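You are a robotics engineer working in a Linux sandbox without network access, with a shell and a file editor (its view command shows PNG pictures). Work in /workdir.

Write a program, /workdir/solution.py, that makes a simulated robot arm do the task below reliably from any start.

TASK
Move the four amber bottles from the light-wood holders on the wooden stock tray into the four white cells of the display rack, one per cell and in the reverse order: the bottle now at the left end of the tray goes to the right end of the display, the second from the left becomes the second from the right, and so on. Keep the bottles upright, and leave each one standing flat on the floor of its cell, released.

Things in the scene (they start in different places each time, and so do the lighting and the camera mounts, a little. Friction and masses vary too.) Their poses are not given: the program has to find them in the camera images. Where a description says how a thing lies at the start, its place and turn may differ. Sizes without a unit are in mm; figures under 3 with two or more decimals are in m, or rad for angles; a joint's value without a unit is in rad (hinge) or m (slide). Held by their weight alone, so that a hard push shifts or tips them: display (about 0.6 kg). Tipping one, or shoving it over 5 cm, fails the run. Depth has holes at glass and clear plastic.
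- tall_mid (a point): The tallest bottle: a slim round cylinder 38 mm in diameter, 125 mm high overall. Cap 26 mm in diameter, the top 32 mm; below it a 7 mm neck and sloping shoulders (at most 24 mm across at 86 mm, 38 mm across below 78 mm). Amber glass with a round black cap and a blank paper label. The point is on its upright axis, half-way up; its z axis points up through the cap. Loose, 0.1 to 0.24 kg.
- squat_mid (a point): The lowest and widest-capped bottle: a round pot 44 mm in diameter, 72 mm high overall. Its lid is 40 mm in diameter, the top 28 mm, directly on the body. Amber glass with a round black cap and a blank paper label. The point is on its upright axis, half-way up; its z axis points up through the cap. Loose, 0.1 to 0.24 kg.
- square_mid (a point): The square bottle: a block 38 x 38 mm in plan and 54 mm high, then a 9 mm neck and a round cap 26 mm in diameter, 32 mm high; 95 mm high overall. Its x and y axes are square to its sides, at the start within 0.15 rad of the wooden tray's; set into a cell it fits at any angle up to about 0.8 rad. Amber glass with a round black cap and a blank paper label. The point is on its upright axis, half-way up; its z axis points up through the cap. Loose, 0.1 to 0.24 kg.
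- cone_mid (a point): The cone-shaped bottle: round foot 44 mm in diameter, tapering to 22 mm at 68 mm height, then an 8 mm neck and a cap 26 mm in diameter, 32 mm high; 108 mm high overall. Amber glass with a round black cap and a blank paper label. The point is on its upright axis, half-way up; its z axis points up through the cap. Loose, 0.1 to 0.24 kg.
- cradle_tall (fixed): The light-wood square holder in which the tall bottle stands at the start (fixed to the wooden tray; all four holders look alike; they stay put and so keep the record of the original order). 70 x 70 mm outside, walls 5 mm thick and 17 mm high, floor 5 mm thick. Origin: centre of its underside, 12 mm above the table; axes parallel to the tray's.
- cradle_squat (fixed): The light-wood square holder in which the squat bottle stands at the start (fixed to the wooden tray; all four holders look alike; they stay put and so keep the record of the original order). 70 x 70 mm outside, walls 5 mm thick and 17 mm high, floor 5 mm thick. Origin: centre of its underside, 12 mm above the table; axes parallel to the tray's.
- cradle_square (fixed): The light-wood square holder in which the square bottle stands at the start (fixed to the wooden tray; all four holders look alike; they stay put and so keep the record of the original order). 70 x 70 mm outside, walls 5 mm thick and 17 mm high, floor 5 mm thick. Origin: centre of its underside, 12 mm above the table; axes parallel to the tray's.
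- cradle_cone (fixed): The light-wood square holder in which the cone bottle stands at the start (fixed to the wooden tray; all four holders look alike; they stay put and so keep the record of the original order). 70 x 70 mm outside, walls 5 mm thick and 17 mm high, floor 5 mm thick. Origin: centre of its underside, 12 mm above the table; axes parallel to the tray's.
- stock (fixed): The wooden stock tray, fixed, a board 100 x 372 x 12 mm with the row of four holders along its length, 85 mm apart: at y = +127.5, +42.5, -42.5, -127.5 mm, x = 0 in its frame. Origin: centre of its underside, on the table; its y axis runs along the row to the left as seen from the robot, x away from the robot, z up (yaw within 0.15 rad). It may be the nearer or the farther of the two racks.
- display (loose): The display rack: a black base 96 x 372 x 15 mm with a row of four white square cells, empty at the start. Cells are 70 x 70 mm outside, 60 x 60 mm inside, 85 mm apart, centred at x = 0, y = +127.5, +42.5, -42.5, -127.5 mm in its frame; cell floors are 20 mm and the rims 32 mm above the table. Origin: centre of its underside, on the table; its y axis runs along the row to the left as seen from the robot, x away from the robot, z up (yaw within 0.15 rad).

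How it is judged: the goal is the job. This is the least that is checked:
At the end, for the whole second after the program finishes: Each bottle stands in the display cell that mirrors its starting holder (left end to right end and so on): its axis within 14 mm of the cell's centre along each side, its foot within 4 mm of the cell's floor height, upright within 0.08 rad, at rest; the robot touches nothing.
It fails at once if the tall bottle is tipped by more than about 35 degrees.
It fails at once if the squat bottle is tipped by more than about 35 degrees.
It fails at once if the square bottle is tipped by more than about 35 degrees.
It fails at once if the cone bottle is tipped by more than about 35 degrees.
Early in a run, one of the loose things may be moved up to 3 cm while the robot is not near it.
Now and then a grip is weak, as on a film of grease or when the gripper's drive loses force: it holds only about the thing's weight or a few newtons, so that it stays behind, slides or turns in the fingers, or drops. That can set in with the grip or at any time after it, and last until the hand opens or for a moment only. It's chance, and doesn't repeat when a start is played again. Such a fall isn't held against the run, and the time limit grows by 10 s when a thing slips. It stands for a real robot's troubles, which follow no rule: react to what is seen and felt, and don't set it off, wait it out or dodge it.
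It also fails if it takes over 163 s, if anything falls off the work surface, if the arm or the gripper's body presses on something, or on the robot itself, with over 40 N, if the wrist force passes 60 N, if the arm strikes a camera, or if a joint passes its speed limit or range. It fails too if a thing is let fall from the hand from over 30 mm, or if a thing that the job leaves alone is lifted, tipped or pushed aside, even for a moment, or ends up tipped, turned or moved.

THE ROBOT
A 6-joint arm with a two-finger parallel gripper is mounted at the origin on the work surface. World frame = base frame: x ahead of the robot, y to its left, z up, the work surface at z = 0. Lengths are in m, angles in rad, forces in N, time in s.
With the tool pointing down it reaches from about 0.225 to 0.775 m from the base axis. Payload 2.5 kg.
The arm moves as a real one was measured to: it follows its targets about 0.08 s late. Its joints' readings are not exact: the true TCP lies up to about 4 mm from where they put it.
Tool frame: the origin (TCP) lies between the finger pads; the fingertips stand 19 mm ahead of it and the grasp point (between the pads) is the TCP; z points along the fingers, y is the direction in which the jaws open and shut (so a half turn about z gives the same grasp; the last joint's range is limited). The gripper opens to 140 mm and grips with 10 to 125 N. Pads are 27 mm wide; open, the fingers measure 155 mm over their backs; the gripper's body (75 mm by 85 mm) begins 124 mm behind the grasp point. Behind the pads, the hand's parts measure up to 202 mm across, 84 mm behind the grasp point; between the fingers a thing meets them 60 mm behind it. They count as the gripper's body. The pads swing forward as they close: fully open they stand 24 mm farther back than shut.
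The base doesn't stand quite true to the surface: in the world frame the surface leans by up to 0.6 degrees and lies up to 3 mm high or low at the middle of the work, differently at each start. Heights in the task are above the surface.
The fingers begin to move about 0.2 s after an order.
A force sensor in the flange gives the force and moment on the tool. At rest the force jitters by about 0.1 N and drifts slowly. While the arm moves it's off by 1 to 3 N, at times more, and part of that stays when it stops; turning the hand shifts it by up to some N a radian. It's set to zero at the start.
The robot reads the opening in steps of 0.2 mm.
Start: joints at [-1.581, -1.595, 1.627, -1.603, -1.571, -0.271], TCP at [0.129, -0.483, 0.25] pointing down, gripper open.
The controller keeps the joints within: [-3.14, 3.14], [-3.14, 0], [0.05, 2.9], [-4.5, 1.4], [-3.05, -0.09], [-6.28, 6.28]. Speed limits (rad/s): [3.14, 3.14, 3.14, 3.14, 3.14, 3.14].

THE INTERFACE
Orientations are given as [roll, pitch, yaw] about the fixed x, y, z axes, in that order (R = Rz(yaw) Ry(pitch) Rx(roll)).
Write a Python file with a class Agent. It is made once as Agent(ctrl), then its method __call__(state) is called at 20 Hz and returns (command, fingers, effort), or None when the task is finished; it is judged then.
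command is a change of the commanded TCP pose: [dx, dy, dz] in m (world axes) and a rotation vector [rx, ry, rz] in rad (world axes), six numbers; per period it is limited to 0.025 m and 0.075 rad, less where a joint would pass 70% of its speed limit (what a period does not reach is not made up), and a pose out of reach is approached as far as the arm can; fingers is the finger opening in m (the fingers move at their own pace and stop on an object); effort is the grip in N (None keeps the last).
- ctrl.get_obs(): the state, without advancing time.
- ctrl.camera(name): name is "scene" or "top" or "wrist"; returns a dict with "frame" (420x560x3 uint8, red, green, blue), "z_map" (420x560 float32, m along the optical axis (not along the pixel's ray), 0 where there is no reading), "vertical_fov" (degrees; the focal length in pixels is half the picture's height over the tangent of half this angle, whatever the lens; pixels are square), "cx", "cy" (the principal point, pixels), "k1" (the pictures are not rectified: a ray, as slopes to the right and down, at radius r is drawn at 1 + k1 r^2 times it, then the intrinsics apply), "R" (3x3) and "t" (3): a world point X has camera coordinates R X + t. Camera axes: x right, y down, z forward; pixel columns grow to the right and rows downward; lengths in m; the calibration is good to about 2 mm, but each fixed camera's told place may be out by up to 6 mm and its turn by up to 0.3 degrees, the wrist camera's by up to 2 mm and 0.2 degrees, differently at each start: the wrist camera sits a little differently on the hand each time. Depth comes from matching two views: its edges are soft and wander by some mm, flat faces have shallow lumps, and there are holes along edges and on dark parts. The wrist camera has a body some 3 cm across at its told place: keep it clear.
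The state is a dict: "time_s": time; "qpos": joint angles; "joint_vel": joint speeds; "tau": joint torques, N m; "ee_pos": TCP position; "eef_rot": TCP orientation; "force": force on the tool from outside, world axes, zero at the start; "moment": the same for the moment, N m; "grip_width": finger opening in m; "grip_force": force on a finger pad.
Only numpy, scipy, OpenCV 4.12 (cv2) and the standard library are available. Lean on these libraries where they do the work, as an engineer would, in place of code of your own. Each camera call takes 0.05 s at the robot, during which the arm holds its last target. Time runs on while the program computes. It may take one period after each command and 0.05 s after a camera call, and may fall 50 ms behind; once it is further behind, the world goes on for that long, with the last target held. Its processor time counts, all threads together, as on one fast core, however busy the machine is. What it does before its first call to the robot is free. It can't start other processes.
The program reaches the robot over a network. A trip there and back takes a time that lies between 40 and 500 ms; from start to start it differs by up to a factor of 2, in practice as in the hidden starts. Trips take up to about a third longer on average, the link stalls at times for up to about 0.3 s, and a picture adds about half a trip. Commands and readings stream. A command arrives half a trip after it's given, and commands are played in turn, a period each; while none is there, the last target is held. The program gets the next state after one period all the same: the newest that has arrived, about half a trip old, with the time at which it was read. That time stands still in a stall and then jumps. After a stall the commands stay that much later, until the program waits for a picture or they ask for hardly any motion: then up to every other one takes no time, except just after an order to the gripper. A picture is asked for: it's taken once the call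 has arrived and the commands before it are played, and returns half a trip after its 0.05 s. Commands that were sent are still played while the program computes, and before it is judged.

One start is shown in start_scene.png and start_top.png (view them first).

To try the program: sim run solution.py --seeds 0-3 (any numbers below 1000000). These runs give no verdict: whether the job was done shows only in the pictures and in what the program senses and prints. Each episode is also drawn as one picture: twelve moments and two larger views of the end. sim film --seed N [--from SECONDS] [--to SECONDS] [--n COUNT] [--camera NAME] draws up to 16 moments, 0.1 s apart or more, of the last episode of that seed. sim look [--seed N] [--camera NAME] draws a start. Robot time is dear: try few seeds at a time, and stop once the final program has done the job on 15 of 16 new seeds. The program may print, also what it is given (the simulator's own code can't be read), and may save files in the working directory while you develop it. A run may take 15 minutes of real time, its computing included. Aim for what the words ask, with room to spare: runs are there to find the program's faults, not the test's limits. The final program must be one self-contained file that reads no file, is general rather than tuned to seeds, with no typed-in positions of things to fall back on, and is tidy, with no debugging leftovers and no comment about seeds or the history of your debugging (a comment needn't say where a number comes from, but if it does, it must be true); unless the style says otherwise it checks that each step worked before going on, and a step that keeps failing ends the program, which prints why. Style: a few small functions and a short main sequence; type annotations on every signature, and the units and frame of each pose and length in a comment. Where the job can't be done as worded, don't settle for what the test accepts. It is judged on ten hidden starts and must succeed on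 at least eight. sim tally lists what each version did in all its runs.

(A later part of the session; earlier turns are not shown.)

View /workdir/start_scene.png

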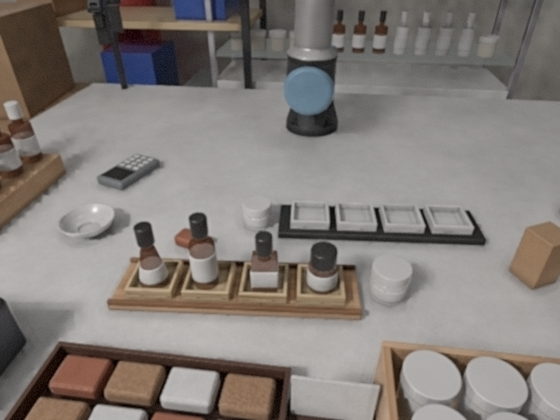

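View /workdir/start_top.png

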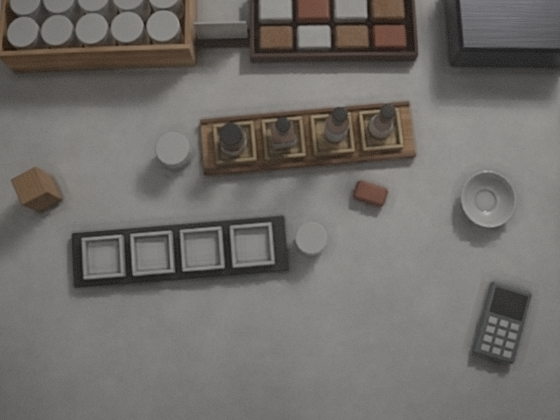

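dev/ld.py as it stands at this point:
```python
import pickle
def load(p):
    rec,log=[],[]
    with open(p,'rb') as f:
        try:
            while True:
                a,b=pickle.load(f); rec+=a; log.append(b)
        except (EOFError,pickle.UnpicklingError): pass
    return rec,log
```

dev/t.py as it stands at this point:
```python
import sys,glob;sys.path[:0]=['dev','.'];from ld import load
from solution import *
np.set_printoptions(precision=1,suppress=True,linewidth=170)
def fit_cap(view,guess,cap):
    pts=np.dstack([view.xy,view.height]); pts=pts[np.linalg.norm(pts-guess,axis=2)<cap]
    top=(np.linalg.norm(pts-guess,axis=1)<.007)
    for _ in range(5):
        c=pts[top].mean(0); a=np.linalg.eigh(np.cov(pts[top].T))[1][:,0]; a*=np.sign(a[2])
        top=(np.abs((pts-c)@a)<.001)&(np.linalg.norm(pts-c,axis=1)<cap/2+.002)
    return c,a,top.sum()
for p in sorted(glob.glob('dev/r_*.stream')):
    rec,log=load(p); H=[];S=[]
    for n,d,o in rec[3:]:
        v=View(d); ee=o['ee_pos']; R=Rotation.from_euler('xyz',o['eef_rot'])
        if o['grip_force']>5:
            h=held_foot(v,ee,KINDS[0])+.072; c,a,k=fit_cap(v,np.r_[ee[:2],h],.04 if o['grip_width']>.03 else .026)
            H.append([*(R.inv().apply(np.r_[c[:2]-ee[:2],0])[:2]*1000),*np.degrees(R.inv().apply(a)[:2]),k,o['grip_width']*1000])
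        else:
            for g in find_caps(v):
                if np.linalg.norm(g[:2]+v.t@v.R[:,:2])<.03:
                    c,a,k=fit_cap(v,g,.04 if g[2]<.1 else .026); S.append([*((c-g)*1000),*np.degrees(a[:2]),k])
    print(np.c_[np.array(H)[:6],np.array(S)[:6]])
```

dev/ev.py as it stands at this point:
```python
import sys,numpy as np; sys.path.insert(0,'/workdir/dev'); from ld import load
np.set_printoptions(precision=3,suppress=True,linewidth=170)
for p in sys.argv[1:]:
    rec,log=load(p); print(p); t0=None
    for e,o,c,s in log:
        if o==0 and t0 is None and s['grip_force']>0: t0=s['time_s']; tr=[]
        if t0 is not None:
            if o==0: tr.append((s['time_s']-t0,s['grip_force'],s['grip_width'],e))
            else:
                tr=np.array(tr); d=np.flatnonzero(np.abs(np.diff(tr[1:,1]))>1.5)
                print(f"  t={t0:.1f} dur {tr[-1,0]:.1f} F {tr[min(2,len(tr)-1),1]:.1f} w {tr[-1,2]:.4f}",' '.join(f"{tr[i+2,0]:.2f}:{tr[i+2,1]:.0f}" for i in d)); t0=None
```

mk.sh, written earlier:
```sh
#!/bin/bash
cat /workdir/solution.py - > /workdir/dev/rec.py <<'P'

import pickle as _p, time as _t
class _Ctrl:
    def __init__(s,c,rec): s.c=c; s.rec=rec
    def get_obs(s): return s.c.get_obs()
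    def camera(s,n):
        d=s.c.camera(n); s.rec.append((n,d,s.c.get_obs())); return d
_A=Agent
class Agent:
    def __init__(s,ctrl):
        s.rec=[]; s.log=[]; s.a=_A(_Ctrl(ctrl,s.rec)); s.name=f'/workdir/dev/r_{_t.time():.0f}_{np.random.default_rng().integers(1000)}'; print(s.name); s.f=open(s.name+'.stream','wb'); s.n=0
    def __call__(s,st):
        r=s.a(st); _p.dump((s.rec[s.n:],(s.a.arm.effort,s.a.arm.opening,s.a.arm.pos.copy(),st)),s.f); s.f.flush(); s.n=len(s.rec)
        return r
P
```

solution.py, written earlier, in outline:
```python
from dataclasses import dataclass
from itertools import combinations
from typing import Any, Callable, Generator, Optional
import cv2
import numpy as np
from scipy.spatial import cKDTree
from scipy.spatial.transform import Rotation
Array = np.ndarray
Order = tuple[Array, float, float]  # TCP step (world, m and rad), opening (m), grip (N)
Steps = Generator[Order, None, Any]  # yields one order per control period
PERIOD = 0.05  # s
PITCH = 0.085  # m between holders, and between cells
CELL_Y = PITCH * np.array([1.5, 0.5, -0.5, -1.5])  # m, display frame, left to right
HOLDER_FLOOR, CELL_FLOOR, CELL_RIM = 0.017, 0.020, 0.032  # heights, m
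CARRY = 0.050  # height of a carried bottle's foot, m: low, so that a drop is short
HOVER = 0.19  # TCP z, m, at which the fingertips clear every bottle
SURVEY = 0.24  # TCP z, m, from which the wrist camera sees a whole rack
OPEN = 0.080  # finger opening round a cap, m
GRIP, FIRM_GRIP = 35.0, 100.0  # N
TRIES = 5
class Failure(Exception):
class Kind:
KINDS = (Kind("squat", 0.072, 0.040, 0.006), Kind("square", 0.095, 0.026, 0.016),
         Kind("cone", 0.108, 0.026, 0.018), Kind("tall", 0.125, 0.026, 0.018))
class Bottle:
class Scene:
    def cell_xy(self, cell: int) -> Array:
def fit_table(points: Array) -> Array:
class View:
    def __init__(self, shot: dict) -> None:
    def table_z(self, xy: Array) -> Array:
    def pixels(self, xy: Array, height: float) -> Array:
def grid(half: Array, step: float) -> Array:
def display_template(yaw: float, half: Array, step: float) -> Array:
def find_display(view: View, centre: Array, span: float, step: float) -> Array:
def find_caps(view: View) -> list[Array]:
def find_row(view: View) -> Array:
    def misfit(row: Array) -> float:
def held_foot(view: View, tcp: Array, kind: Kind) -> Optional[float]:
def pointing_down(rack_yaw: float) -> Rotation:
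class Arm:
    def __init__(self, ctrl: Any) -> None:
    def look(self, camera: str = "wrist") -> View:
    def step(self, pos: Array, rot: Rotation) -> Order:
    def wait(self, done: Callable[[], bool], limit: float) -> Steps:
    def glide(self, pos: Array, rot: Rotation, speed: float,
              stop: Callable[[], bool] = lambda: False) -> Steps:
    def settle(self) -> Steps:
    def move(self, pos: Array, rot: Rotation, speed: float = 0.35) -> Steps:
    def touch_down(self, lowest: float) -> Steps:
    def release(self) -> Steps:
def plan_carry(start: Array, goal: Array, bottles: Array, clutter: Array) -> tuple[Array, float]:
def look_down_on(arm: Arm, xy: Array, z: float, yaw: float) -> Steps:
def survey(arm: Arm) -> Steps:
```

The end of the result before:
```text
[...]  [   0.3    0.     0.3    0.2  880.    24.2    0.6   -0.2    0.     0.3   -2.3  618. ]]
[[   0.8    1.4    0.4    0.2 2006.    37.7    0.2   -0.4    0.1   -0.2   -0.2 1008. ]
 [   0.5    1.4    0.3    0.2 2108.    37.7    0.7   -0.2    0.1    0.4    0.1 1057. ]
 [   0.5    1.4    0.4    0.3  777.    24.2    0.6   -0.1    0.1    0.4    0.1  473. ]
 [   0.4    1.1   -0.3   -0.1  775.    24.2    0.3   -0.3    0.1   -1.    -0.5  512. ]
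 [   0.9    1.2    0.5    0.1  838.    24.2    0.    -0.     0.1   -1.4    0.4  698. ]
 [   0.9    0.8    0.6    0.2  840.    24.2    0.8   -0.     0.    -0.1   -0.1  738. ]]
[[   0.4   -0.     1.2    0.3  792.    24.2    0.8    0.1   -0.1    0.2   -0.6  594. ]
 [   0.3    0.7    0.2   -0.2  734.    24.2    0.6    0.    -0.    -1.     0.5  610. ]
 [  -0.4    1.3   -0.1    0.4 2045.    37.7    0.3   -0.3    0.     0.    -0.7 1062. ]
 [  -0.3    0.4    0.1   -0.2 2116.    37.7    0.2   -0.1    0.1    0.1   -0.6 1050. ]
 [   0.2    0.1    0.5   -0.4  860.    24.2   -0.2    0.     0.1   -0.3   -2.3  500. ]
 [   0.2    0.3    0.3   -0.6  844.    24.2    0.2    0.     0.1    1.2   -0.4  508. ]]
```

```bash
cd /workdir; mv dev/r_*.stream dev/old/; cat > solution.py <<'E'
"""Move four bottles from the stock tray into the display rack, in reverse order.

Each bottle is gripped by its cap, carried low, set down by touch and checked by camera.
Lengths are in m, angles in rad, forces in N, times in s. "xy" and "z" are in the world
(base) frame; a "height" is measured up from the table surface that the camera sees.
"""
from dataclasses import dataclass, field
from itertools import combinations
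from typing import Any, Callable, Generator, Optional

import cv2
import numpy as np
from scipy.spatial import cKDTree
from scipy.spatial.transform import Rotation

Array = np.ndarray
Pose = tuple[Array, Rotation]  # TCP position (m) and orientation, world
Order = tuple[Array, float, float]  # TCP step (m and rad, world), opening (m), grip (N)
Steps = Generator[Order, None, Any]  # yields one order per control period

PERIOD = 0.05  # s
ACCELERATION = 1.0  # m/s^2
UP = np.array([0.0, 0.0, 1.0])  # world
PITCH = 0.085  # m between holders, and between cells
CELL_Y = PITCH * np.array([1.5, 0.5, -0.5, -1.5])  # m, display frame, left to right
HOLDER_FLOOR, CELL_FLOOR, CELL_RIM = 0.017, 0.020, 0.032  # heights, m
CARRY, CARRY_OVER_ALL = 0.050, 0.165  # heights of a carried bottle's foot, m
HOVER = 0.19  # TCP z, m, at which the fingertips clear every bottle
SURVEY = 0.24  # TCP z, m, from which the wrist camera sees a whole rack
CAMERA_OFFSET = np.array([0.072, 0.024, 0.0])  # m, tool frame: wrist camera from the tool axis
OPEN, EMPTY = 0.070, 0.012  # finger openings, m: round a cap, and less than any cap
GRIP, FIRM_GRIP = 35.0, 80.0  # N
TRIES = 5  # grips per bottle


class Failure(Exception):
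    """A step failed for good; the message says why."""


@dataclass(frozen=True)
class Kind:
    name: str
    height: float  # m, overall
    cap: float  # m, diameter
    bite: float  # m, along the axis from the top of the cap down to the TCP


KINDS = (Kind("squat", 0.072, 0.040, 0.006), Kind("square", 0.095, 0.026, 0.016),
         Kind("cone", 0.108, 0.026, 0.018), Kind("tall", 0.125, 0.026, 0.018))  # by height


@dataclass
class Bottle:
    """A bottle as last seen."""
    kind: Kind
    cell: int  # its goal, as an index into CELL_Y
    xy: Array  # m, world: middle of the top of the cap
    top: float  # height of that point, m
    axis: Array = field(default_factory=UP.copy)  # unit vector from foot to cap, world

    @property
    def foot(self) -> float:
        """Height of the middle of the foot, m."""
        return self.top - self.kind.height * self.axis[2]


@dataclass
class Scene:
    bottles: list[Bottle]  # left to right on the tray
    tray_yaw: float  # rad, world
    display: Array  # x, y (m) and yaw (rad), world
    clutter: Array  # n x 2, m, world: points of other things that a carried bottle could hit

    def goal(self, bottle: Bottle) -> Array:
        """Centre of the bottle's cell: xy, m, world."""
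        yaw = self.display[2]
        return self.display[:2] + CELL_Y[bottle.cell] * np.array([-np.sin(yaw), np.cos(yaw)])

    def others(self, bottle: Bottle) -> cKDTree:
        """Where the other bottles stand: xy, m, world."""
        return cKDTree([other.xy for other in self.bottles if other is not bottle])


# ---------------------------------------------------------------- seeing

def fit_table(points: Array) -> Array:
    """Table plane z = a x + b y + c as (a, b, c), from n x 3 points (m, world)."""
    points = points[np.abs(points[:, 2]) < 0.03]
    basis = np.c_[points[:, :2], np.ones(len(points))]
    plane = np.array([0.0, 0.0, np.percentile(points[:, 2], 30)])
    for tolerance in (0.008, 0.006, 0.004, 0.003):
        near = np.abs(basis @ plane - points[:, 2]) < tolerance
        plane = np.linalg.lstsq(basis[near], points[near, 2], rcond=None)[0]
    return plane


class View:
    """One picture, with each pixel's xy and height (m, NaN without depth) and brightness."""

    def __init__(self, shot: dict) -> None:
        depth = np.where(shot["z_map"] > 0, shot["z_map"], np.nan)
        rows, cols = depth.shape
        focal = rows / 2 / np.tan(np.radians(shot["vertical_fov"]) / 2)
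        self.lens = np.array([[focal, 0, shot["cx"]], [0, focal, shot["cy"]], [0, 0, 1]])
        self.k1, self.R, self.t = shot["k1"], shot["R"], shot["t"]
        pixels = np.mgrid[:cols, :rows].T.reshape(-1, 1, 2).astype(np.float32)
        rays = cv2.undistortPoints(pixels, self.lens, np.array([self.k1, 0, 0, 0]))
        seen = np.dstack([rays.reshape(rows, cols, 2) * depth[..., None], depth])  # m, camera
        points = (seen - self.t) @ self.R  # m, world
        self.plane = fit_table(points[::4, ::4].reshape(-1, 3))
        self.xy = points[..., :2]
        self.height = points[..., 2] - self.table_z(self.xy)
        value = shot["frame"].max(axis=2).astype(np.float32)
        self.bright = value / np.median(value[np.abs(self.height) < 0.003])  # the table is 1

    def table_z(self, xy: Array) -> Array:
        """World z (m) of the table at xy (m, world)."""
        return xy @ self.plane[:2] + self.plane[2]

    def point(self, xy: Array, height: float) -> Array:
        """The world point(s), m, at this height (m) over xy (m, world)."""
        return np.concatenate([xy, (self.table_z(xy) + height)[..., None]], axis=-1)

    def pixels(self, points: Array) -> Array:
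        """Column and row at which points (m, world) are drawn."""
        seen = points @ self.R.T + self.t
        rays = seen[..., :2] / seen[..., 2:]
        rays *= 1 + self.k1 * np.sum(rays ** 2, axis=-1, keepdims=True)
        return (rays * self.lens[0, 0] + self.lens[:2, 2]).astype(np.float32)


def grid(half: Array, step: float) -> Array:
    """Grid of xy offsets, step (m) apart within +-half (m), indexed [x, y]."""
    nx, ny = np.round(half / step).astype(int)
    return np.moveaxis(np.mgrid[-nx:nx + 1, -ny:ny + 1], 0, -1) * step


def display_template(yaw: float, half: Array, step: float) -> Array:
    """The display at a world yaw on grid(half, step): +1 on the black base, -1 just beside it."""
    local = grid(half, step) @ Rotation.from_euler("z", yaw).as_matrix()[:2, :2]  # m, display frame
    x, y = np.abs(local[..., 0]), np.abs(local[..., 1])
    off_cell = np.maximum(x, np.abs(np.abs(y - PITCH) - PITCH / 2)) - 0.035  # m outside a cell
    off_base = np.maximum(x - 0.048, y - 0.186)  # m outside the base
    black = np.clip(np.minimum(off_cell, -off_base) / step, -1, 1)
    return (black * (off_cell > -0.005) * (off_base < 0.004)).astype(np.float32)


def find_display(view: View, centre: Array, span: float = 0.036, step: float = 0.001) -> Array:
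    """The display's x, y (m) and yaw, world; sought within span (m) of centre, to step (m)."""
    half = np.array([0.105, 0.205])  # m, holds the display at any yaw tried
    dark = np.clip((0.6 - view.bright) / 0.15, -1, 1)
    dark[cv2.dilate((view.height > 0.045).astype(np.uint8), np.ones((7, 7))) > 0] = 0  # in the way
    # Half-way up the cell walls (height 0.0235), parallax widens a cell equally on both sides.
    where = view.pixels(view.point(centre + grid(half + span, step), 0.0235))
    plan = cv2.remap(dark, where, None, cv2.INTER_LINEAR)
    matches = []
    for yaw in np.arange(-0.3, 0.301, 10 * step):
        template = display_template(yaw, half, step)
        scores = cv2.matchTemplate(plan, template, cv2.TM_CCORR) / np.abs(template).sum()
        _, score, _, (col, row) = cv2.minMaxLoc(scores)
        shift = step * (np.array([row, col]) - np.array(scores.shape) // 2)  # m, world
        matches.append((score, *(centre + shift), yaw))
    score, *pose = max(matches)
    if score < 0.08:
        raise Failure("the display is not in view")
    return np.array(pose)


def find_caps(view: View) -> list[Array]:
    """Middle of the top of every black cap in view: x, y (m, world) and height (m)."""
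    mask = (view.height > 0.06) & (view.height < 0.16) & (view.bright < 0.65)
    _, labels = cv2.connectedComponents(mask.astype(np.uint8))
    caps = []
    for label in np.flatnonzero(np.bincount(labels.ravel())[1:] >= 60) + 1:
        xy, height = view.xy[labels == label], view.height[labels == label]
        top = height > np.percentile(height, 85) - 0.005
        radii = 2 * np.sqrt(np.abs(np.linalg.eigvalsh(np.cov(xy[top].T))))  # m
        if radii[0] > 0.005 and radii[1] < 0.025:
            caps.append(np.r_[xy[top].mean(axis=0), np.median(height[top])])
    return caps


def find_row(view: View) -> Array:
    """The four caps on the tray, left to right: rows of x, y (m, world) and height (m)."""
    def misfit(row: Array) -> float:  # m
        gaps = -np.diff(row[:, :2], axis=0)
        heights = np.sort(row[:, 2]) - HOLDER_FLOOR - [kind.height for kind in KINDS]
        return np.linalg.norm(gaps - [0, PITCH], axis=1).mean() + np.abs(heights).mean()

    caps = sorted(find_caps(view), key=lambda cap: -cap[1])
    row = min(map(np.array, combinations(caps, 4)), key=misfit, default=None)
    if row is None or misfit(row) > 0.04:
        raise Failure("the row of four bottles is not in view")
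    return row


def measure(view: View, bottle: Bottle, guess: Array) -> bool:
    """Update the bottle from a plane fitted to its cap's top near guess (x, y, height; m)."""
    points = np.dstack([view.xy, view.height])
    points = points[np.linalg.norm(points - guess, axis=2) < bottle.kind.cap]
    on_top = np.linalg.norm(points - guess, axis=1) < 0.007
    for _ in range(5):
        if on_top.sum() < 20:
            return False
        centre = points[on_top].mean(axis=0)
        normal = np.linalg.eigh(np.cov(points[on_top].T))[1][:, 0]
        on_top = ((np.abs((points - centre) @ normal) < 0.001)
                  & (np.linalg.norm(points - centre, axis=1) < bottle.kind.cap / 2 + 0.002))
    tilt = np.arccos(min(abs(normal[2]), 1.0))
    if tilt > 0.6:
        return False
    bottle.xy, bottle.top = centre[:2], centre[2]
    bottle.axis = normal * np.sign(normal[2]) if tilt > 0.06 else UP  # less is depth noise
    return True


def measure_held(view: View, bottle: Bottle, tcp: Array) -> bool:
    """Update the bottle from its cap between the pads at tcp (m, world), if it is seen there."""
    above_tcp = view.height + view.table_z(tcp[:2]) - tcp[2]
    near = (np.linalg.norm(view.xy - tcp[:2], axis=2) < 0.008) & (np.abs(above_tcp) < 0.03)
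    if near.sum() < 20:
        return False
    return measure(view, bottle, np.median(np.c_[view.xy[near], view.height[near]], axis=0))


# ---------------------------------------------------------------- moving

class Arm:
    """The newest state, and the TCP pose (m, world) and finger order commanded so far."""

    def __init__(self, ctrl: Any) -> None:
        self.ctrl = ctrl
        self.state = ctrl.get_obs()
        self.opening, self.effort = 0.14, GRIP  # m, N
        self.pos, self.rot = self.actual()
        self.pad_force: Optional[float] = None  # N expected while a bottle is watched
        self.slipped = False

    def actual(self) -> Pose:
        """The TCP pose (m, world) that the joints report."""
        return np.array(self.state["ee_pos"]), Rotation.from_euler("xyz", self.state["eef_rot"])

    def look(self, camera: str = "wrist") -> View:
        shot = self.ctrl.camera(camera)
        self.state = self.ctrl.get_obs()
        return View(shot)

    def watch_grip(self, on: bool) -> None:
        """While on, a change of the pad force sets slipped, tightens the grip and stops a glide."""
        self.pad_force = self.state["grip_force"] if on else None
        self.slipped = False

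    def step(self, pos: Array, rot: Rotation) -> Order:
        """The order that takes the commanded pose to pos (m, world) and rot in one period."""
        if self.pad_force and abs(self.state["grip_force"] / self.pad_force - 1) > 0.07:
            self.slipped, self.effort = True, FIRM_GRIP
        change = np.r_[pos - self.pos, (rot * self.rot.inv()).as_rotvec()]
        self.pos, self.rot = pos, rot
        return change, self.opening, self.effort

    def wait(self, done: Callable[[], bool], limit: float) -> Steps:
        """Hold still until done(), for at most limit (s); returns done()."""
        for _ in range(round(limit / PERIOD)):
            yield self.step(self.pos, self.rot)
            if done():
                return True
        return False

    def glide(self, pos: Array, rot: Rotation, speed: float) -> Steps:
        """Send a straight move to pos (m, world) at up to speed (m/s); brake early on a slip."""
        start, first = self.pos, self.rot
        turn = (rot * first.inv()).as_rotvec()
        length = max(np.linalg.norm(pos - start), 0.3 * np.linalg.norm(turn))  # m; 1 rad as 0.3 m
        gone, end, now, gain = 0.0, length, 0.0, ACCELERATION * PERIOD  # m, m, m/s, m/s
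        while end - gone > 1e-5:
            if self.slipped:
                end = min(end, gone + now ** 2 / (2 * ACCELERATION))
            braking = np.sqrt(2 * ACCELERATION * (end - gone) + gain ** 2 / 4) - gain / 2
            now = min(now + gain, speed, braking)
            gone = min(gone + now * PERIOD, end)
            share = gone / length
            yield self.step(start + share * (pos - start), Rotation.from_rotvec(share * turn) * first)

    def move(self, pos: Array, rot: Rotation, speed: float) -> Steps:
        """Glide to pos (m, world) at up to speed (m/s) and check that the arm comes to rest there."""
        def arrived() -> bool:
            return (np.linalg.norm(self.state["ee_pos"] - self.pos) < 0.0015
                    and np.abs(self.state["joint_vel"]).max() < 0.02)

        for _ in range(2):
            yield from self.glide(pos, rot, speed)
            if (yield from self.wait(arrived, 2.0)):
                return
            self.pos, self.rot = self.actual()  # the controller dropped part of the move
        raise Failure(f"the arm cannot reach {pos.round(3)}")

    def touch_down(self, lowest: float) -> Steps:
        """Creep down until something bears the load, or to TCP z = lowest (m, world)."""
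        unloaded = self.state["force"][2]
        for _ in range(round(10 / PERIOD)):
            if self.state["force"][2] - unloaded > 4.0 or self.pos[2] <= lowest:
                break
            # Leading the last reading by at most 1.5 mm bounds the force however late it is.
            z = max(self.pos[2] - 0.0005, self.state["ee_pos"][2] - 0.0015)
            yield self.step(np.r_[self.pos[:2], z], self.rot)
        yield self.step(np.r_[self.pos[:2], self.state["ee_pos"][2]], self.rot)

    def release(self) -> Steps:
        """Open the fingers and rise clear of the bottles."""
        self.watch_grip(False)
        self.opening, self.effort = OPEN, GRIP
        if not (yield from self.wait(lambda: self.state["grip_width"] > OPEN - 0.005, 3.0)):
            raise Failure("the fingers do not open")
        yield from self.glide(np.r_[self.pos[:2], max(HOVER, self.pos[2])], self.rot, 0.25)


# ---------------------------------------------------------------- planning

def pointing_down(yaw: float) -> Rotation:
    """Tool orientation (world) with the jaws across a rack at this yaw, the camera to the right."""
    return Rotation.from_euler("xyz", [np.pi, 0, yaw - np.pi / 2])


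def leaning(bottle: Bottle) -> Rotation:
    """The rotation (world) from upright to the bottle's axis."""
    return Rotation.align_vectors(bottle.axis, UP)[0]


def jaw_yaw(scene: Scene, bottle: Bottle) -> float:
    """The world yaw nearest to the tray's at which the open hand keeps clear of other bottles."""
    def room(yaw: float) -> float:  # m
        hand = bottle.xy + np.outer(np.linspace(-0.07, 0.07, 9), [np.cos(yaw), np.sin(yaw)])
        return min(scene.others(bottle).query(hand)[0].min(), 0.045)

    return max(scene.tray_yaw + np.array([0, 0.4, -0.4, 0.8, -0.8, 1.2, -1.2]), key=room)


def holder_of(arm: Arm, view: View, bottle: Bottle, yaw: float) -> Callable[[Array, float], Pose]:
    """A function from a foot's xy (m, world) and height (m) to the TCP pose that holds the
    bottle upright there, with the jaws at this world yaw."""
    jaws = -(leaning(bottle).inv() * arm.rot).apply([0, 1, 0])
    turn = Rotation.from_euler("z", yaw - np.arctan2(jaws[1], jaws[0])) * leaning(bottle).inv()
    offset, rot = turn.apply(arm.pos - view.point(bottle.xy, bottle.top)), turn * arm.rot
    return lambda xy, foot: (view.point(xy, foot + bottle.kind.height) + offset, rot)


def plan_carry(scene: Scene, bottle: Bottle) -> tuple[Array, float]:
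    """A via point (m, world) on the way to the cell, and the foot height (m) to carry at:
    low and round things where possible, so that a bottle that slips does not fall far."""
    start, goal = bottle.xy, scene.goal(bottle)
    around = (start + goal) / 2 + grid(np.abs(goal - start) / 2 + 0.08, 0.01).reshape(-1, 2)
    vias = np.vstack([goal, around])
    share = np.linspace(0, 1, 20)[:, None, None]
    paths = np.concatenate([start + share * (vias - start), vias + share * (goal - vias)])
    to_clutter = cKDTree(scene.clutter).query(paths, distance_upper_bound=0.06)[0]
    room = np.minimum(scene.others(bottle).query(paths)[0] - 0.075, to_clutter - 0.05)  # m to spare
    shortfall = np.maximum(min(0.0, room[0, 0], room[-1, 0]) - room.min(axis=0), 0)
    cost = np.linalg.norm(vias - start, axis=1) + np.linalg.norm(goal - vias, axis=1) + 30 * shortfall
    cost[0] -= 0.02  # the direct way saves a stop
    best = np.argmin(cost)
    return vias[best], CARRY if shortfall[best] < 0.005 else CARRY_OVER_ALL


# ---------------------------------------------------------------- the job

def look_down_on(arm: Arm, xy: Array, z: float, yaw: float) -> Steps:
    """Returns a wrist view from straight above xy (m, world), with the TCP at z (m, world)."""
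    rot = pointing_down(yaw)
    yield from arm.move(np.r_[xy, z] - rot.apply(CAMERA_OFFSET), rot, 0.3)
    return arm.look()


def survey(arm: Arm) -> Steps:
    """Find both racks with the top camera and measure them with the wrist's; returns the Scene."""
    top = arm.look("top")
    row = find_row(top)
    display = find_display(top, np.nanmedian(top.xy, axis=(0, 1)), 0.33, 0.002)
    clutter = top.xy[top.height > CARRY - 0.012]
    clutter = clutter[cKDTree(row[:, :2]).query(clutter)[0] > 0.045]
    view = yield from look_down_on(arm, display[:2] - [0, 0.06], SURVEY, display[2])
    display = find_display(view, display[:2], 0.055)
    yaw = -np.arctan(np.polyfit(row[:, 1], row[:, 0], 1)[0])
    row = find_row((yield from look_down_on(arm, row[2, :2], SURVEY, yaw)))
    ranks = np.argsort(np.argsort(row[:, 2]))
    bottles = [Bottle(KINDS[ranks[i]], 3 - i, row[i, :2], row[i, 2]) for i in range(4)]
    return Scene(bottles, yaw, display, clutter)


def locate(arm: Arm, scene: Scene, bottle: Bottle) -> Steps:
    """Measure the bottle from above, near where it was last; returns the view."""
    for _ in range(3):
        last = bottle.xy
        view = yield from look_down_on(arm, last, HOVER, scene.tray_yaw)
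        caps = [cap for cap in find_caps(view) if scene.others(bottle).query(cap[:2])[0] > 0.025
                and -0.015 < cap[2] - bottle.kind.height < 0.04
                and np.linalg.norm(cap[:2] - last) < 0.15]
        cap = min(caps, key=lambda cap: np.linalg.norm(cap[:2] - last), default=None)
        if cap is not None and measure(view, bottle, cap) and np.linalg.norm(bottle.xy - last) < 0.025:
            return view
    raise Failure(f"the {bottle.kind.name} bottle is not seen standing; it may have fallen over")


def off_centre(scene: Scene, bottle: Bottle, view: View) -> float:
    """Distance (m) from the cap to the middle of its cell; measures the display anew if near."""
    if np.linalg.norm(bottle.xy - scene.goal(bottle)) < 0.04:
        scene.display = find_display(view, scene.display[:2])
    return float(np.linalg.norm(bottle.xy - scene.goal(bottle)))


def is_seated(bottle: Bottle, off: float) -> bool:
    """Whether a bottle off (m) from the middle of its cell stands upright on the cell's floor."""
    return off < 0.010 and abs(bottle.foot - CELL_FLOOR) < 0.0035 and bottle.axis[2] > np.cos(0.08)


def grasp(arm: Arm, bottle: Bottle, view: View, yaw: float) -> Steps:
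    """Close on the cap along the bottle's axis, jaws at this world yaw; returns whether it holds."""
    pos = view.point(bottle.xy, bottle.top) - bottle.kind.bite * bottle.axis  # m, world
    rot = leaning(bottle) * pointing_down(yaw)
    arm.opening = OPEN
    yield from arm.glide(pos + bottle.axis * (HOVER - pos[2]) / bottle.axis[2], rot, 0.3)
    yield from arm.move(pos, rot, 0.2)
    arm.opening = 0.0
    yield from arm.wait(lambda: arm.state["grip_force"] > GRIP / 2 or arm.state["grip_width"] < EMPTY, 2.0)
    closed = arm.state["time_s"]
    yield from arm.wait(lambda: arm.state["time_s"] > closed + PERIOD, 1.0)  # past the impact
    return abs(arm.state["grip_width"] - bottle.kind.cap) < 0.005 and arm.state["grip_force"] > 0.8 * GRIP


def look_at_held(arm: Arm, bottle: Bottle) -> Optional[View]:
    """Measure the bottle in the hand and watch the grip from now on; None if the hand is empty."""
    for _ in range(3):
        view = arm.look()
        if arm.state["grip_width"] < EMPTY:
            bottle.xy = arm.pos[:2]
            return None
        if measure_held(view, bottle, arm.pos):
            arm.watch_grip(True)
            return view
    raise Failure(f"the {bottle.kind.name} bottle is felt in the hand but not seen there")


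def lower(arm: Arm, hold: Callable[[Array, float], Pose], xy: Array, floor: float) -> Steps:
    """Stand the held bottle at xy (m, world) on a floor at this height (m), by touch."""
    pos, rot = hold(xy, floor + CELL_RIM - CELL_FLOOR + 0.003)
    yield from arm.move(np.r_[pos[:2], min(pos[2], arm.pos[2])], rot, 0.1)
    if not arm.slipped:
        arm.watch_grip(False)
        yield from arm.touch_down(hold(xy, floor - 0.003)[0][2])


def lift(arm: Arm, bottle: Bottle, yaw: float) -> Steps:
    """Lift the bottle, jaws at this world yaw; returns the view if it came up securely.
    If it slipped it is stood back, and None is returned."""
    origin, floor = bottle.xy, bottle.foot  # m
    arm.watch_grip(True)
    yield from arm.move(arm.pos + (CARRY - floor) * UP, arm.rot, 0.12)
    slipped = arm.slipped
    view = look_at_held(arm, bottle)
    if view and not slipped and bottle.foot > CARRY - 0.005:
        return view
    for _ in range(TRIES):
        if view is None or bottle.foot < floor + 0.004:
            return None
        yield from lower(arm, holder_of(arm, view, bottle, yaw), origin, floor)
        view = look_at_held(arm, bottle)
    raise Failure(f"the slipping {bottle.kind.name} bottle cannot be stood back")


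def deliver(arm: Arm, scene: Scene, bottle: Bottle, view: Optional[View]) -> Steps:
    """Carry or lower the held bottle, looking after each move, until it is seated or gone."""
    lowered = False
    for _ in range(3 * TRIES):
        if view is None:
            print(f"the {bottle.kind.name} bottle slid out of the hand")
            return
        off = off_centre(scene, bottle, view)
        print("   ", arm.state["time_s"], round(off, 4), round(bottle.foot, 4), bottle.axis.round(2), round(arm.state["grip_force"]))  # DEV
        if is_seated(bottle, off):
            return
        hold, goal = holder_of(arm, view, bottle, scene.display[2]), scene.goal(bottle)
        lowered = not lowered and off < 0.005 and bottle.axis[2] > np.cos(0.08)
        if lowered:
            yield from lower(arm, hold, goal, CELL_FLOOR)
        else:
            via, height = plan_carry(scene, bottle)
            for xy in (bottle.xy, via, goal):
                yield from arm.glide(*hold(xy, height), 0.2)
            yield from arm.move(*hold(goal, CARRY), 0.2)
        view = look_at_held(arm, bottle)
    raise Failure(f"the {bottle.kind.name} bottle does not go down into its cell")


def shelve(arm: Arm, scene: Scene, bottle: Bottle) -> Steps:
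    """Look, move the bottle, and look again, until it is seen standing in its cell."""
    for attempt in range(TRIES + 1):
        view = yield from locate(arm, scene, bottle)
        off = off_centre(scene, bottle, view)
        if is_seated(bottle, off):
            print(f"the {bottle.kind.name} bottle stands in its cell, {1000 * off:.1f} mm off centre")
            return
        if attempt == TRIES:
            raise Failure(f"the {bottle.kind.name} bottle is not in its cell after {TRIES} grips")
        yaw = jaw_yaw(scene, bottle)
        print("  pick", arm.state["time_s"], bottle.xy.round(3), round(bottle.foot, 4), bottle.axis.round(2), round(yaw - scene.tray_yaw, 1))  # DEV
        if (yield from grasp(arm, bottle, view, yaw)) and (view := (yield from lift(arm, bottle, yaw))):
            yield from deliver(arm, scene, bottle, view)
        else:
            print(f"the grip on the {bottle.kind.name} bottle was not secure")
        yield from arm.release()


def run(arm: Arm) -> Steps:
    """The main sequence."""
    scene = yield from survey(arm)
    for bottle in reversed(scene.bottles):
        yield from shelve(arm, scene, bottle)
    for bottle in scene.bottles[1:]:  # check that later moves left the earlier bottles in place
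        yield from shelve(arm, scene, bottle)
    print("done")


class Agent:
    def __init__(self, ctrl: Any) -> None:
        self.arm = Arm(ctrl)
        self.steps = run(self.arm)

    def __call__(self, state: dict) -> Optional[Order]:
        self.arm.state = state
        try:
            return next(self.steps, None)
        except Failure as failure:
            print(f"stopped: {failure}")
            return None
E
cat > dev/t.py <<'E'
import sys,glob,pickle;sys.path[:0]=['dev','.'];from ld import load
from solution import *
np.set_printoptions(precision=3,suppress=True,linewidth=170)
for p in sorted(glob.glob('dev/old/r_*.stream')):
    rec,log=load(p); print(find_row(View(rec[0][1]))[:,2],find_row(View(rec[2][1]))[:,2],len(find_caps(View(rec[0][1]))),[len(find_caps(View(d))) for n,d,o in rec[3:] if o['grip_force']==0])
b=Bottle(KINDS[3],0,np.array([.5,0]),.14,np.array([.2,.1,np.sqrt(.95)])); print(leaning(b).apply(UP), leaning(Bottle(KINDS[3],0,np.zeros(2),.1)).as_rotvec())
class A: pass
v=View(rec[2][1]); a=A(); a.rot=leaning(b)*pointing_down(.4); a.pos=v.point(b.xy,b.top)-.018*b.axis
p,r=holder_of(a,v,b,-.1)(np.array([.6,.1]),.05); print(p-v.point(np.array([.6,.1]),0),r.as_euler('xyz'))
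E
python3 dev/t.py && dev/mk.sh && sim run dev/rec.py --seeds 6-9; python3 dev/ev.py dev/r_*.stream
```

```text
[0.11  0.122 0.089 0.139] [0.111 0.124 0.088 0.141] 6 [3, 2, 4, 4, 4, 6, 3, 8, 3]
[0.123 0.11  0.088 0.137] [0.125 0.112 0.089 0.142] 6 [3, 4, 2, 6, 4, 3, 2, 5]
[0.11  0.141 0.122 0.092] [0.11  0.14  0.123 0.088] 7 [4, 3, 3, 7, 4, 4, 5, 3]
[0.139 0.12  0.087 0.109] [0.141 0.124 0.088 0.112] 5 [3, 3, 3, 3, 5, 3, 3, 3]
[0.2   0.1   0.975] [0. 0. 0.]
[0.    0.    0.157] [ 3.142  0.    -1.671]
seed 6: ran (58.48 s, 5.38 s of it while the program computed)
  peaks (forces smoothed over 0.04 s; joint_speed as a share of its limit): {'wrist_N': 11.88, 'joint_speed': 0.32}
  printed:
    /workdir/dev/r_1799220864_215
      pick 6.15 [ 0.459 -0.194] 0.0171 [0. 0. 1.] 0.0
        8.925 0.3345 0.0501 [0. 0. 1.] 34
        11.6833 0.0007 0.0473 [0. 0. 1.] 34
        14.5917 0.0003 0.0202 [0. 0. 1.] 35
    the square bottle stands in its cell, 1.4 mm off centre
      pick 18.6917 [ 0.467 -0.112] 0.0171 [0. 0. 1.] 0.0
        21.5167 0.2218 0.05 [0. 0. 1.] 34
        23.4083 0.002 0.0478 [0. 0. 1.] 34
        26.35 0.0006 0.0202 [0. 0. 1.] 35
    the cone bottle stands in its cell, 2.5 mm off centre
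      pick 30.1583 [ 0.467 -0.029] 0.0171 [0. 0. 1.] 0.0
        32.9333 0.216 0.0497 [0. 0. 1.] 34
        34.7583 0.0013 0.0488 [0. 0. 1.] 34
        37.7333 0.0013 0.0201 [0. 0. 1.] 35
    the squat bottle stands in its cell, 0.5 mm off centre
      pick 41.8833 [0.467 0.062] 0.017 [0. 0. 1.] 0.0
        44.6 0.3216 0.0501 [0. 0. 1.] 34
        47.2 0.0004 0.0501 [0. 0. 1.] 34
        50.85 0.0013 0.0203 [0. 0. 1.] 34
    the tall bottle stands in its cell, 1.6 mm off centre
    the squat bottle stands in its cell, 0.6 mm off centre
    the cone bottle stands in its cell, 2.4 mm off centre
    the square bottle stands in its cell, 1.5 mm off centre
    done
seed 7: ran (64.07 s, 5.47 s of it while the program computed)
  peaks (forces smoothed over 0.04 s; joint_speed as a share of its limit): {'wrist_N': 17.06, 'joint_speed': 0.33}
  printed:
    /workdir/dev/r_1799220864_669
      pick 6.2583 [ 0.597 -0.027] 0.0163 [0. 0. 1.] 0.0
        9.2 0.3002 0.0495 [0. 0. 1.] 34
        12.3833 0.0024 0.0502 [0. 0. 1.] 34
        16.0083 0.0006 0.0193 [0. 0. 1.] 35
    the square bottle stands in its cell, 2.3 mm off centre
      pick 20.2 [0.603 0.065] 0.016 [0. 0. 1.] 0.0
        23.0583 0.1796 0.0496 [0. 0. 1.] 34
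        25.075 0.0032 0.0509 [0. 0. 1.] 34
        28.8083 0.0009 0.0191 [0. 0. 1.] 34
    the tall bottle stands in its cell, 2.1 mm off centre
      pick 32.75 [0.613 0.141] 0.0163 [0. 0. 1.] 0.0
        35.675 0.1931 0.0495 [0. 0. 1.] 34
        37.8083 0.0037 0.0516 [0. 0. 1.] 34
        41.5833 0.0004 0.0192 [0. 0. 1.] 34
    the cone bottle stands in its cell, 3.3 mm off centre
      pick 46.0583 [0.617 0.227] 0.0163 [0. 0. 1.] 0.0
        49.0 0.311 0.0495 [0. 0. 1.] 35
        51.9667 0.0024 0.0524 [0. 0. 1.] 35
        55.8333 0.0004 0.0195 [0. 0. 1.] 35
    the squat bottle stands in its cell, 0.7 mm off centre
    the cone bottle stands in its cell, 2.3 mm off centre
    the tall bottle stands in its cell, 2.1 mm off centre
    the square bottle stands in its cell, 2.4 mm off centre
    done
seed 8: ran (64.07 s, 5.62 s of it while the program computed)
  peaks (forces smoothed over 0.04 s; joint_speed as a share of its limit): {'wrist_N': 11.24, 'joint_speed': 0.3}
  printed:
    /workdir/dev/r_1799220864_242
      pick 6.55 [ 0.539 -0.139] 0.017 [0. 0. 1.] 0.0
        9.5 0.2226 0.0497 [0. 0. 1.] 34
        12.1583 0.0026 0.0476 [0. 0. 1.] 34
        15.6917 0.0021 0.0199 [0. 0. 1.] 34
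    the cone bottle stands in its cell, 2.9 mm off centre
      pick 19.7417 [ 0.524 -0.052] 0.0168 [0. 0. 1.] 0.0
        22.7833 0.1551 0.05 [0. 0. 1.] 34
        24.675 0.0019 0.0483 [0. 0. 1.] 34
        28.5167 0.0006 0.02 [0. 0. 1.] 34
    the square bottle stands in its cell, 0.8 mm off centre
      pick 32.5167 [0.521 0.031] 0.0168 [0. 0. 1.] 0.0
        35.5083 0.2307 0.0498 [0. 0. 1.] 34
        38.0333 0.0017 0.0495 [0. 0. 1.] 34
        41.7333 0.0008 0.02 [0. 0. 1.] 35
    the squat bottle stands in its cell, 0.8 mm off centre
      pick 46.3333 [0.513 0.118] 0.0168 [0. 0. 1.] 0.0
        49.1 0.3758 0.0499 [0. 0. 1.] 34
        52.3917 0.0008 0.0507 [0. 0. 1.] 34
        55.9083 0.0005 0.02 [0. 0. 1.] 34
    the tall bottle stands in its cell, 0.4 mm off centre
    the squat bottle stands in its cell, 0.6 mm off centre
    the square bottle stands in its cell, 1.2 mm off centre
    the cone bottle stands in its cell, 2.5 mm off centre
    done
seed 9: ran (60.71 s, 5.88 s of it while the program computed)
  peaks (forces smoothed over 0.04 s; joint_speed as a share of its limit): {'wrist_N': 18.67, 'joint_speed': 0.28}
  printed:
    /workdir/dev/r_1799220864_653
      pick 5.5083 [ 0.648 -0.061] 0.0164 [0. 0. 1.] 0.0
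        8.325 0.2249 0.0497 [0. 0. 1.] 34
        10.4833 0.0011 0.051 [0. 0. 1.] 34
        14.0083 0.0007 0.0195 [0. 0. 1.] 35
    the squat bottle stands in its cell, 1.4 mm off centre
      pick 17.9583 [0.639 0.02 ] 0.0162 [0. 0. 1.] 0.0
        20.725 0.2063 0.0499 [0. 0. 1.] 35
        22.7167 0.0009 0.0521 [0. 0. 1.] 35
        25.9083 0.0007 0.0193 [0. 0. 1.] 35
    the cone bottle stands in its cell, 1.9 mm off centre
      pick 29.9333 [0.633 0.103] 0.0163 [0. 0. 1.] 0.0
        32.65 0.3042 0.0498 [0. 0. 1.] 35
        35.2667 0.0018 0.0535 [0. 0. 1.] 35
        39.4 0.0018 0.0195 [0. 0. 1.] 35
    the square bottle stands in its cell, 1.7 mm off centre
      pick 44.1083 [0.632 0.193] 0.0159 [0. 0. 1.] 0.0
        46.6667 0.4538 0.0497 [0. 0. 1.] 34
        50.0667 0.0018 0.0547 [0. 0. 1.] 34
        53.1083 0.0005 0.0192 [0. 0. 1.] 34
    the tall bottle stands in its cell, 3.2 mm off centre
    the square bottle stands in its cell, 1.0 mm off centre
    the cone bottle stands in its cell, 1.7 mm off centre
    the squat bottle stands in its cell, 1.1 mm off centre
    done
seed 6 drawn, picture: /workdir/pics/film_12_6.png
seed 7 drawn, picture: /workdir/pics/film_12_7.png
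seed 8 drawn, picture: /workdir/pics/film_12_8.png
seed 9 drawn, picture: /workdir/pics/film_12_9.png
4 run
dev/r_1799220864_215.stream
  t=8.1 dur 6.3 F 34.8 w 0.0242 
  t=20.5 dur 5.6 F 34.7 w 0.0244 
  t=32.1 dur 5.4 F 34.1 w 0.0380 
  t=43.6 dur 7.0 F 34.3 w 0.0242 
dev/r_1799220864_242.stream
  t=8.5 dur 6.9 F 34.7 w 0.0242 
  t=21.8 dur 6.4 F 34.5 w 0.0242 
  t=34.6 dur 6.9 F 34.6 w 0.0377 
  t=48.2 dur 7.4 F 34.2 w 0.0242 
dev/r_1799220864_653.stream
  t=7.5 dur 6.3 F 34.6 w 0.0377 
  t=19.9 dur 5.8 F 34.9 w 0.0242 
  t=31.7 dur 7.4 F 35.1 w 0.0239 
  t=45.8 dur 7.1 F 34.6 w 0.0242 
dev/r_1799220864_669.stream
  t=8.3 dur 7.4 F 34.7 w 0.0242 
  t=22.1 dur 6.4 F 34.4 w 0.0242 
  t=34.7 dur 6.6 F 34.3 w 0.0242 
  t=48.0 dur 7.5 F 34.8 w 0.0377
```

```bash
cd /workdir; cat > dev/t.py <<'E'
import sys,glob,pickle;sys.path[:0]=['dev','.'];from ld import load
from solution import *
np.set_printoptions(precision=3,suppress=True,linewidth=170)
ims=[]
for p in sorted(glob.glob('dev/r_*.stream')):
    rec,log=load(p); k=0
    for n,d,o in rec:
        if o['grip_force']>0: continue
        v=View(d); c=find_caps(v)
        if len(c)>4 and k<3:
            k+=1; im=d['frame'][...,::-1].copy()
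            for q in c:
                u=v.pixels(v.point(q[:2],q[2])).astype(int); cv2.circle(im,u,8,(0,0,255),2); cv2.putText(im,f'{q[2]*1000:.0f}',u+9,0,.5,(0,255,255),2)
            ims.append(im)
ims=(ims+[ims[0]*0]*9)[:9]
cv2.imwrite('dev/s.png',np.vstack([np.hstack(ims[i:i+3]) for i in range(0,9,3)]))
E
python3 dev/t.py; mv dev/r_*.stream dev/old/
cat > dev/inj.txt <<'E'

_B=Agent
class Agent:
    # grip number -> (kind of injected fault, delay after the grip, duration)
    PLAN=PLAN_
    def __init__(s,ctrl): s.b=_B(ctrl); s.n=0; s.t0=None; s.said=set(); g=ctrl.get_obs; s.b.a.arm.ctrl.get_obs=lambda: s.fake(g())
    def active(s,t):
        p=s.PLAN.get(s.n)
        if p and s.t0 is not None and p[1]<t-s.t0<p[1]+p[2]:
            if s.n not in s.said: s.said.add(s.n); print('INJECT',p,t)
            return p[0]
    def fake(s,st):
        return dict(st,grip_force=st['grip_force']*.7) if s.active(st['time_s'])=='sag' else st
    def __call__(s,st):
        if s.b.a.arm.opening>0: s.t0=None
        elif s.t0 is None and st['grip_force']>5: s.t0=st['time_s']; s.n+=1
        r=s.b(s.fake(st))
        if r and s.active(st['time_s'])=='open': r=(r[0],st['grip_width']+.004 if st['grip_force']>0 else st['grip_width'],r[2])
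        return r
E
inj(){ dev/mk.sh; (cat dev/rec.py; echo "PLAN_=$1"; cat dev/inj.txt) > dev/inj.py; }; declare -f inj > dev/inj.sh
inj "{1:('sag',.35,99),2:('sag',2.0,99),3:('open',.15,.25),5:('open',1.6,.25)}"; sim run dev/inj.py --seeds 6
```

View /workdir/dev/s.png

```text
seed 6: ran (72.08 s, 5.33 s of it while the program computed)
  peaks (forces smoothed over 0.04 s; joint_speed as a share of its limit): {'wrist_N': 14.26, 'joint_speed': 0.32}
  printed:
    /workdir/dev/r_1799221011_5
      pick 6.1833 [ 0.459 -0.194] 0.0171 [0. 0. 1.] 0.0
    INJECT ('sag', 0.35, 99) 8.4417
    the grip on the square bottle was not secure
      pick 14.1083 [ 0.46  -0.194] 0.0171 [0. 0. 1.] 0.0
        17.25 0.3338 0.05 [0. 0. 1.] 34
    INJECT ('sag', 2.0, 99) 18.225
        18.85 0.2103 0.0487 [0. 0. 1.] 57
        20.6167 0.001 0.0483 [0. 0. 1.] 57
        23.4333 0.0014 0.0204 [0. 0. 1.] 57
    the square bottle stands in its cell, 1.5 mm off centre
      pick 27.65 [ 0.467 -0.112] 0.0173 [0. 0. 1.] 0.0
    INJECT ('open', 0.15, 0.25) 29.75
    the grip on the cone bottle was not secure
      pick 32.375 [ 0.47  -0.112] 0.0171 [0. 0. 1.] 0.0
        35.0 0.2197 0.0501 [0. 0. 1.] 35
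        36.9 0.0015 0.0478 [0. 0. 1.] 34
        39.6833 0.0007 0.0203 [0. 0. 1.] 35
    the cone bottle stands in its cell, 1.4 mm off centre
      pick 43.5167 [ 0.467 -0.028] 0.0171 [0. 0. 1.] 0.0
        46.35 0.2164 0.0497 [0. 0. 1.] 34
    INJECT ('open', 1.6, 0.25) 47.1583
        47.5833 0.1218 0.0464 [0. 0. 1.] 9
        48.7667 0.0666 0.0491 [0. 0. 1.] 80
        49.7417 0.0017 0.0497 [0. 0. 1.] 80
        52.5333 0.0012 0.0202 [0. 0. 1.] 80
    the squat bottle stands in its cell, 0.1 mm off centre
      pick 56.5917 [0.467 0.062] 0.0172 [0. 0. 1.] 0.0
        59.1667 0.322 0.0499 [0. 0. 1.] 34
        61.7417 0.001 0.0501 [0. 0. 1.] 34
        64.6833 0.0006 0.0202 [0. 0. 1.] 34
    the tall bottle stands in its cell, 1.1 mm off centre
    the squat bottle stands in its cell, 0.9 mm off centre
    the cone bottle stands in its cell, 1.1 mm off centre
    the square bottle stands in its cell, 1.8 mm off centre
    done
seed 6 drawn, picture: /workdir/pics/film_13_6.png
1 run
```

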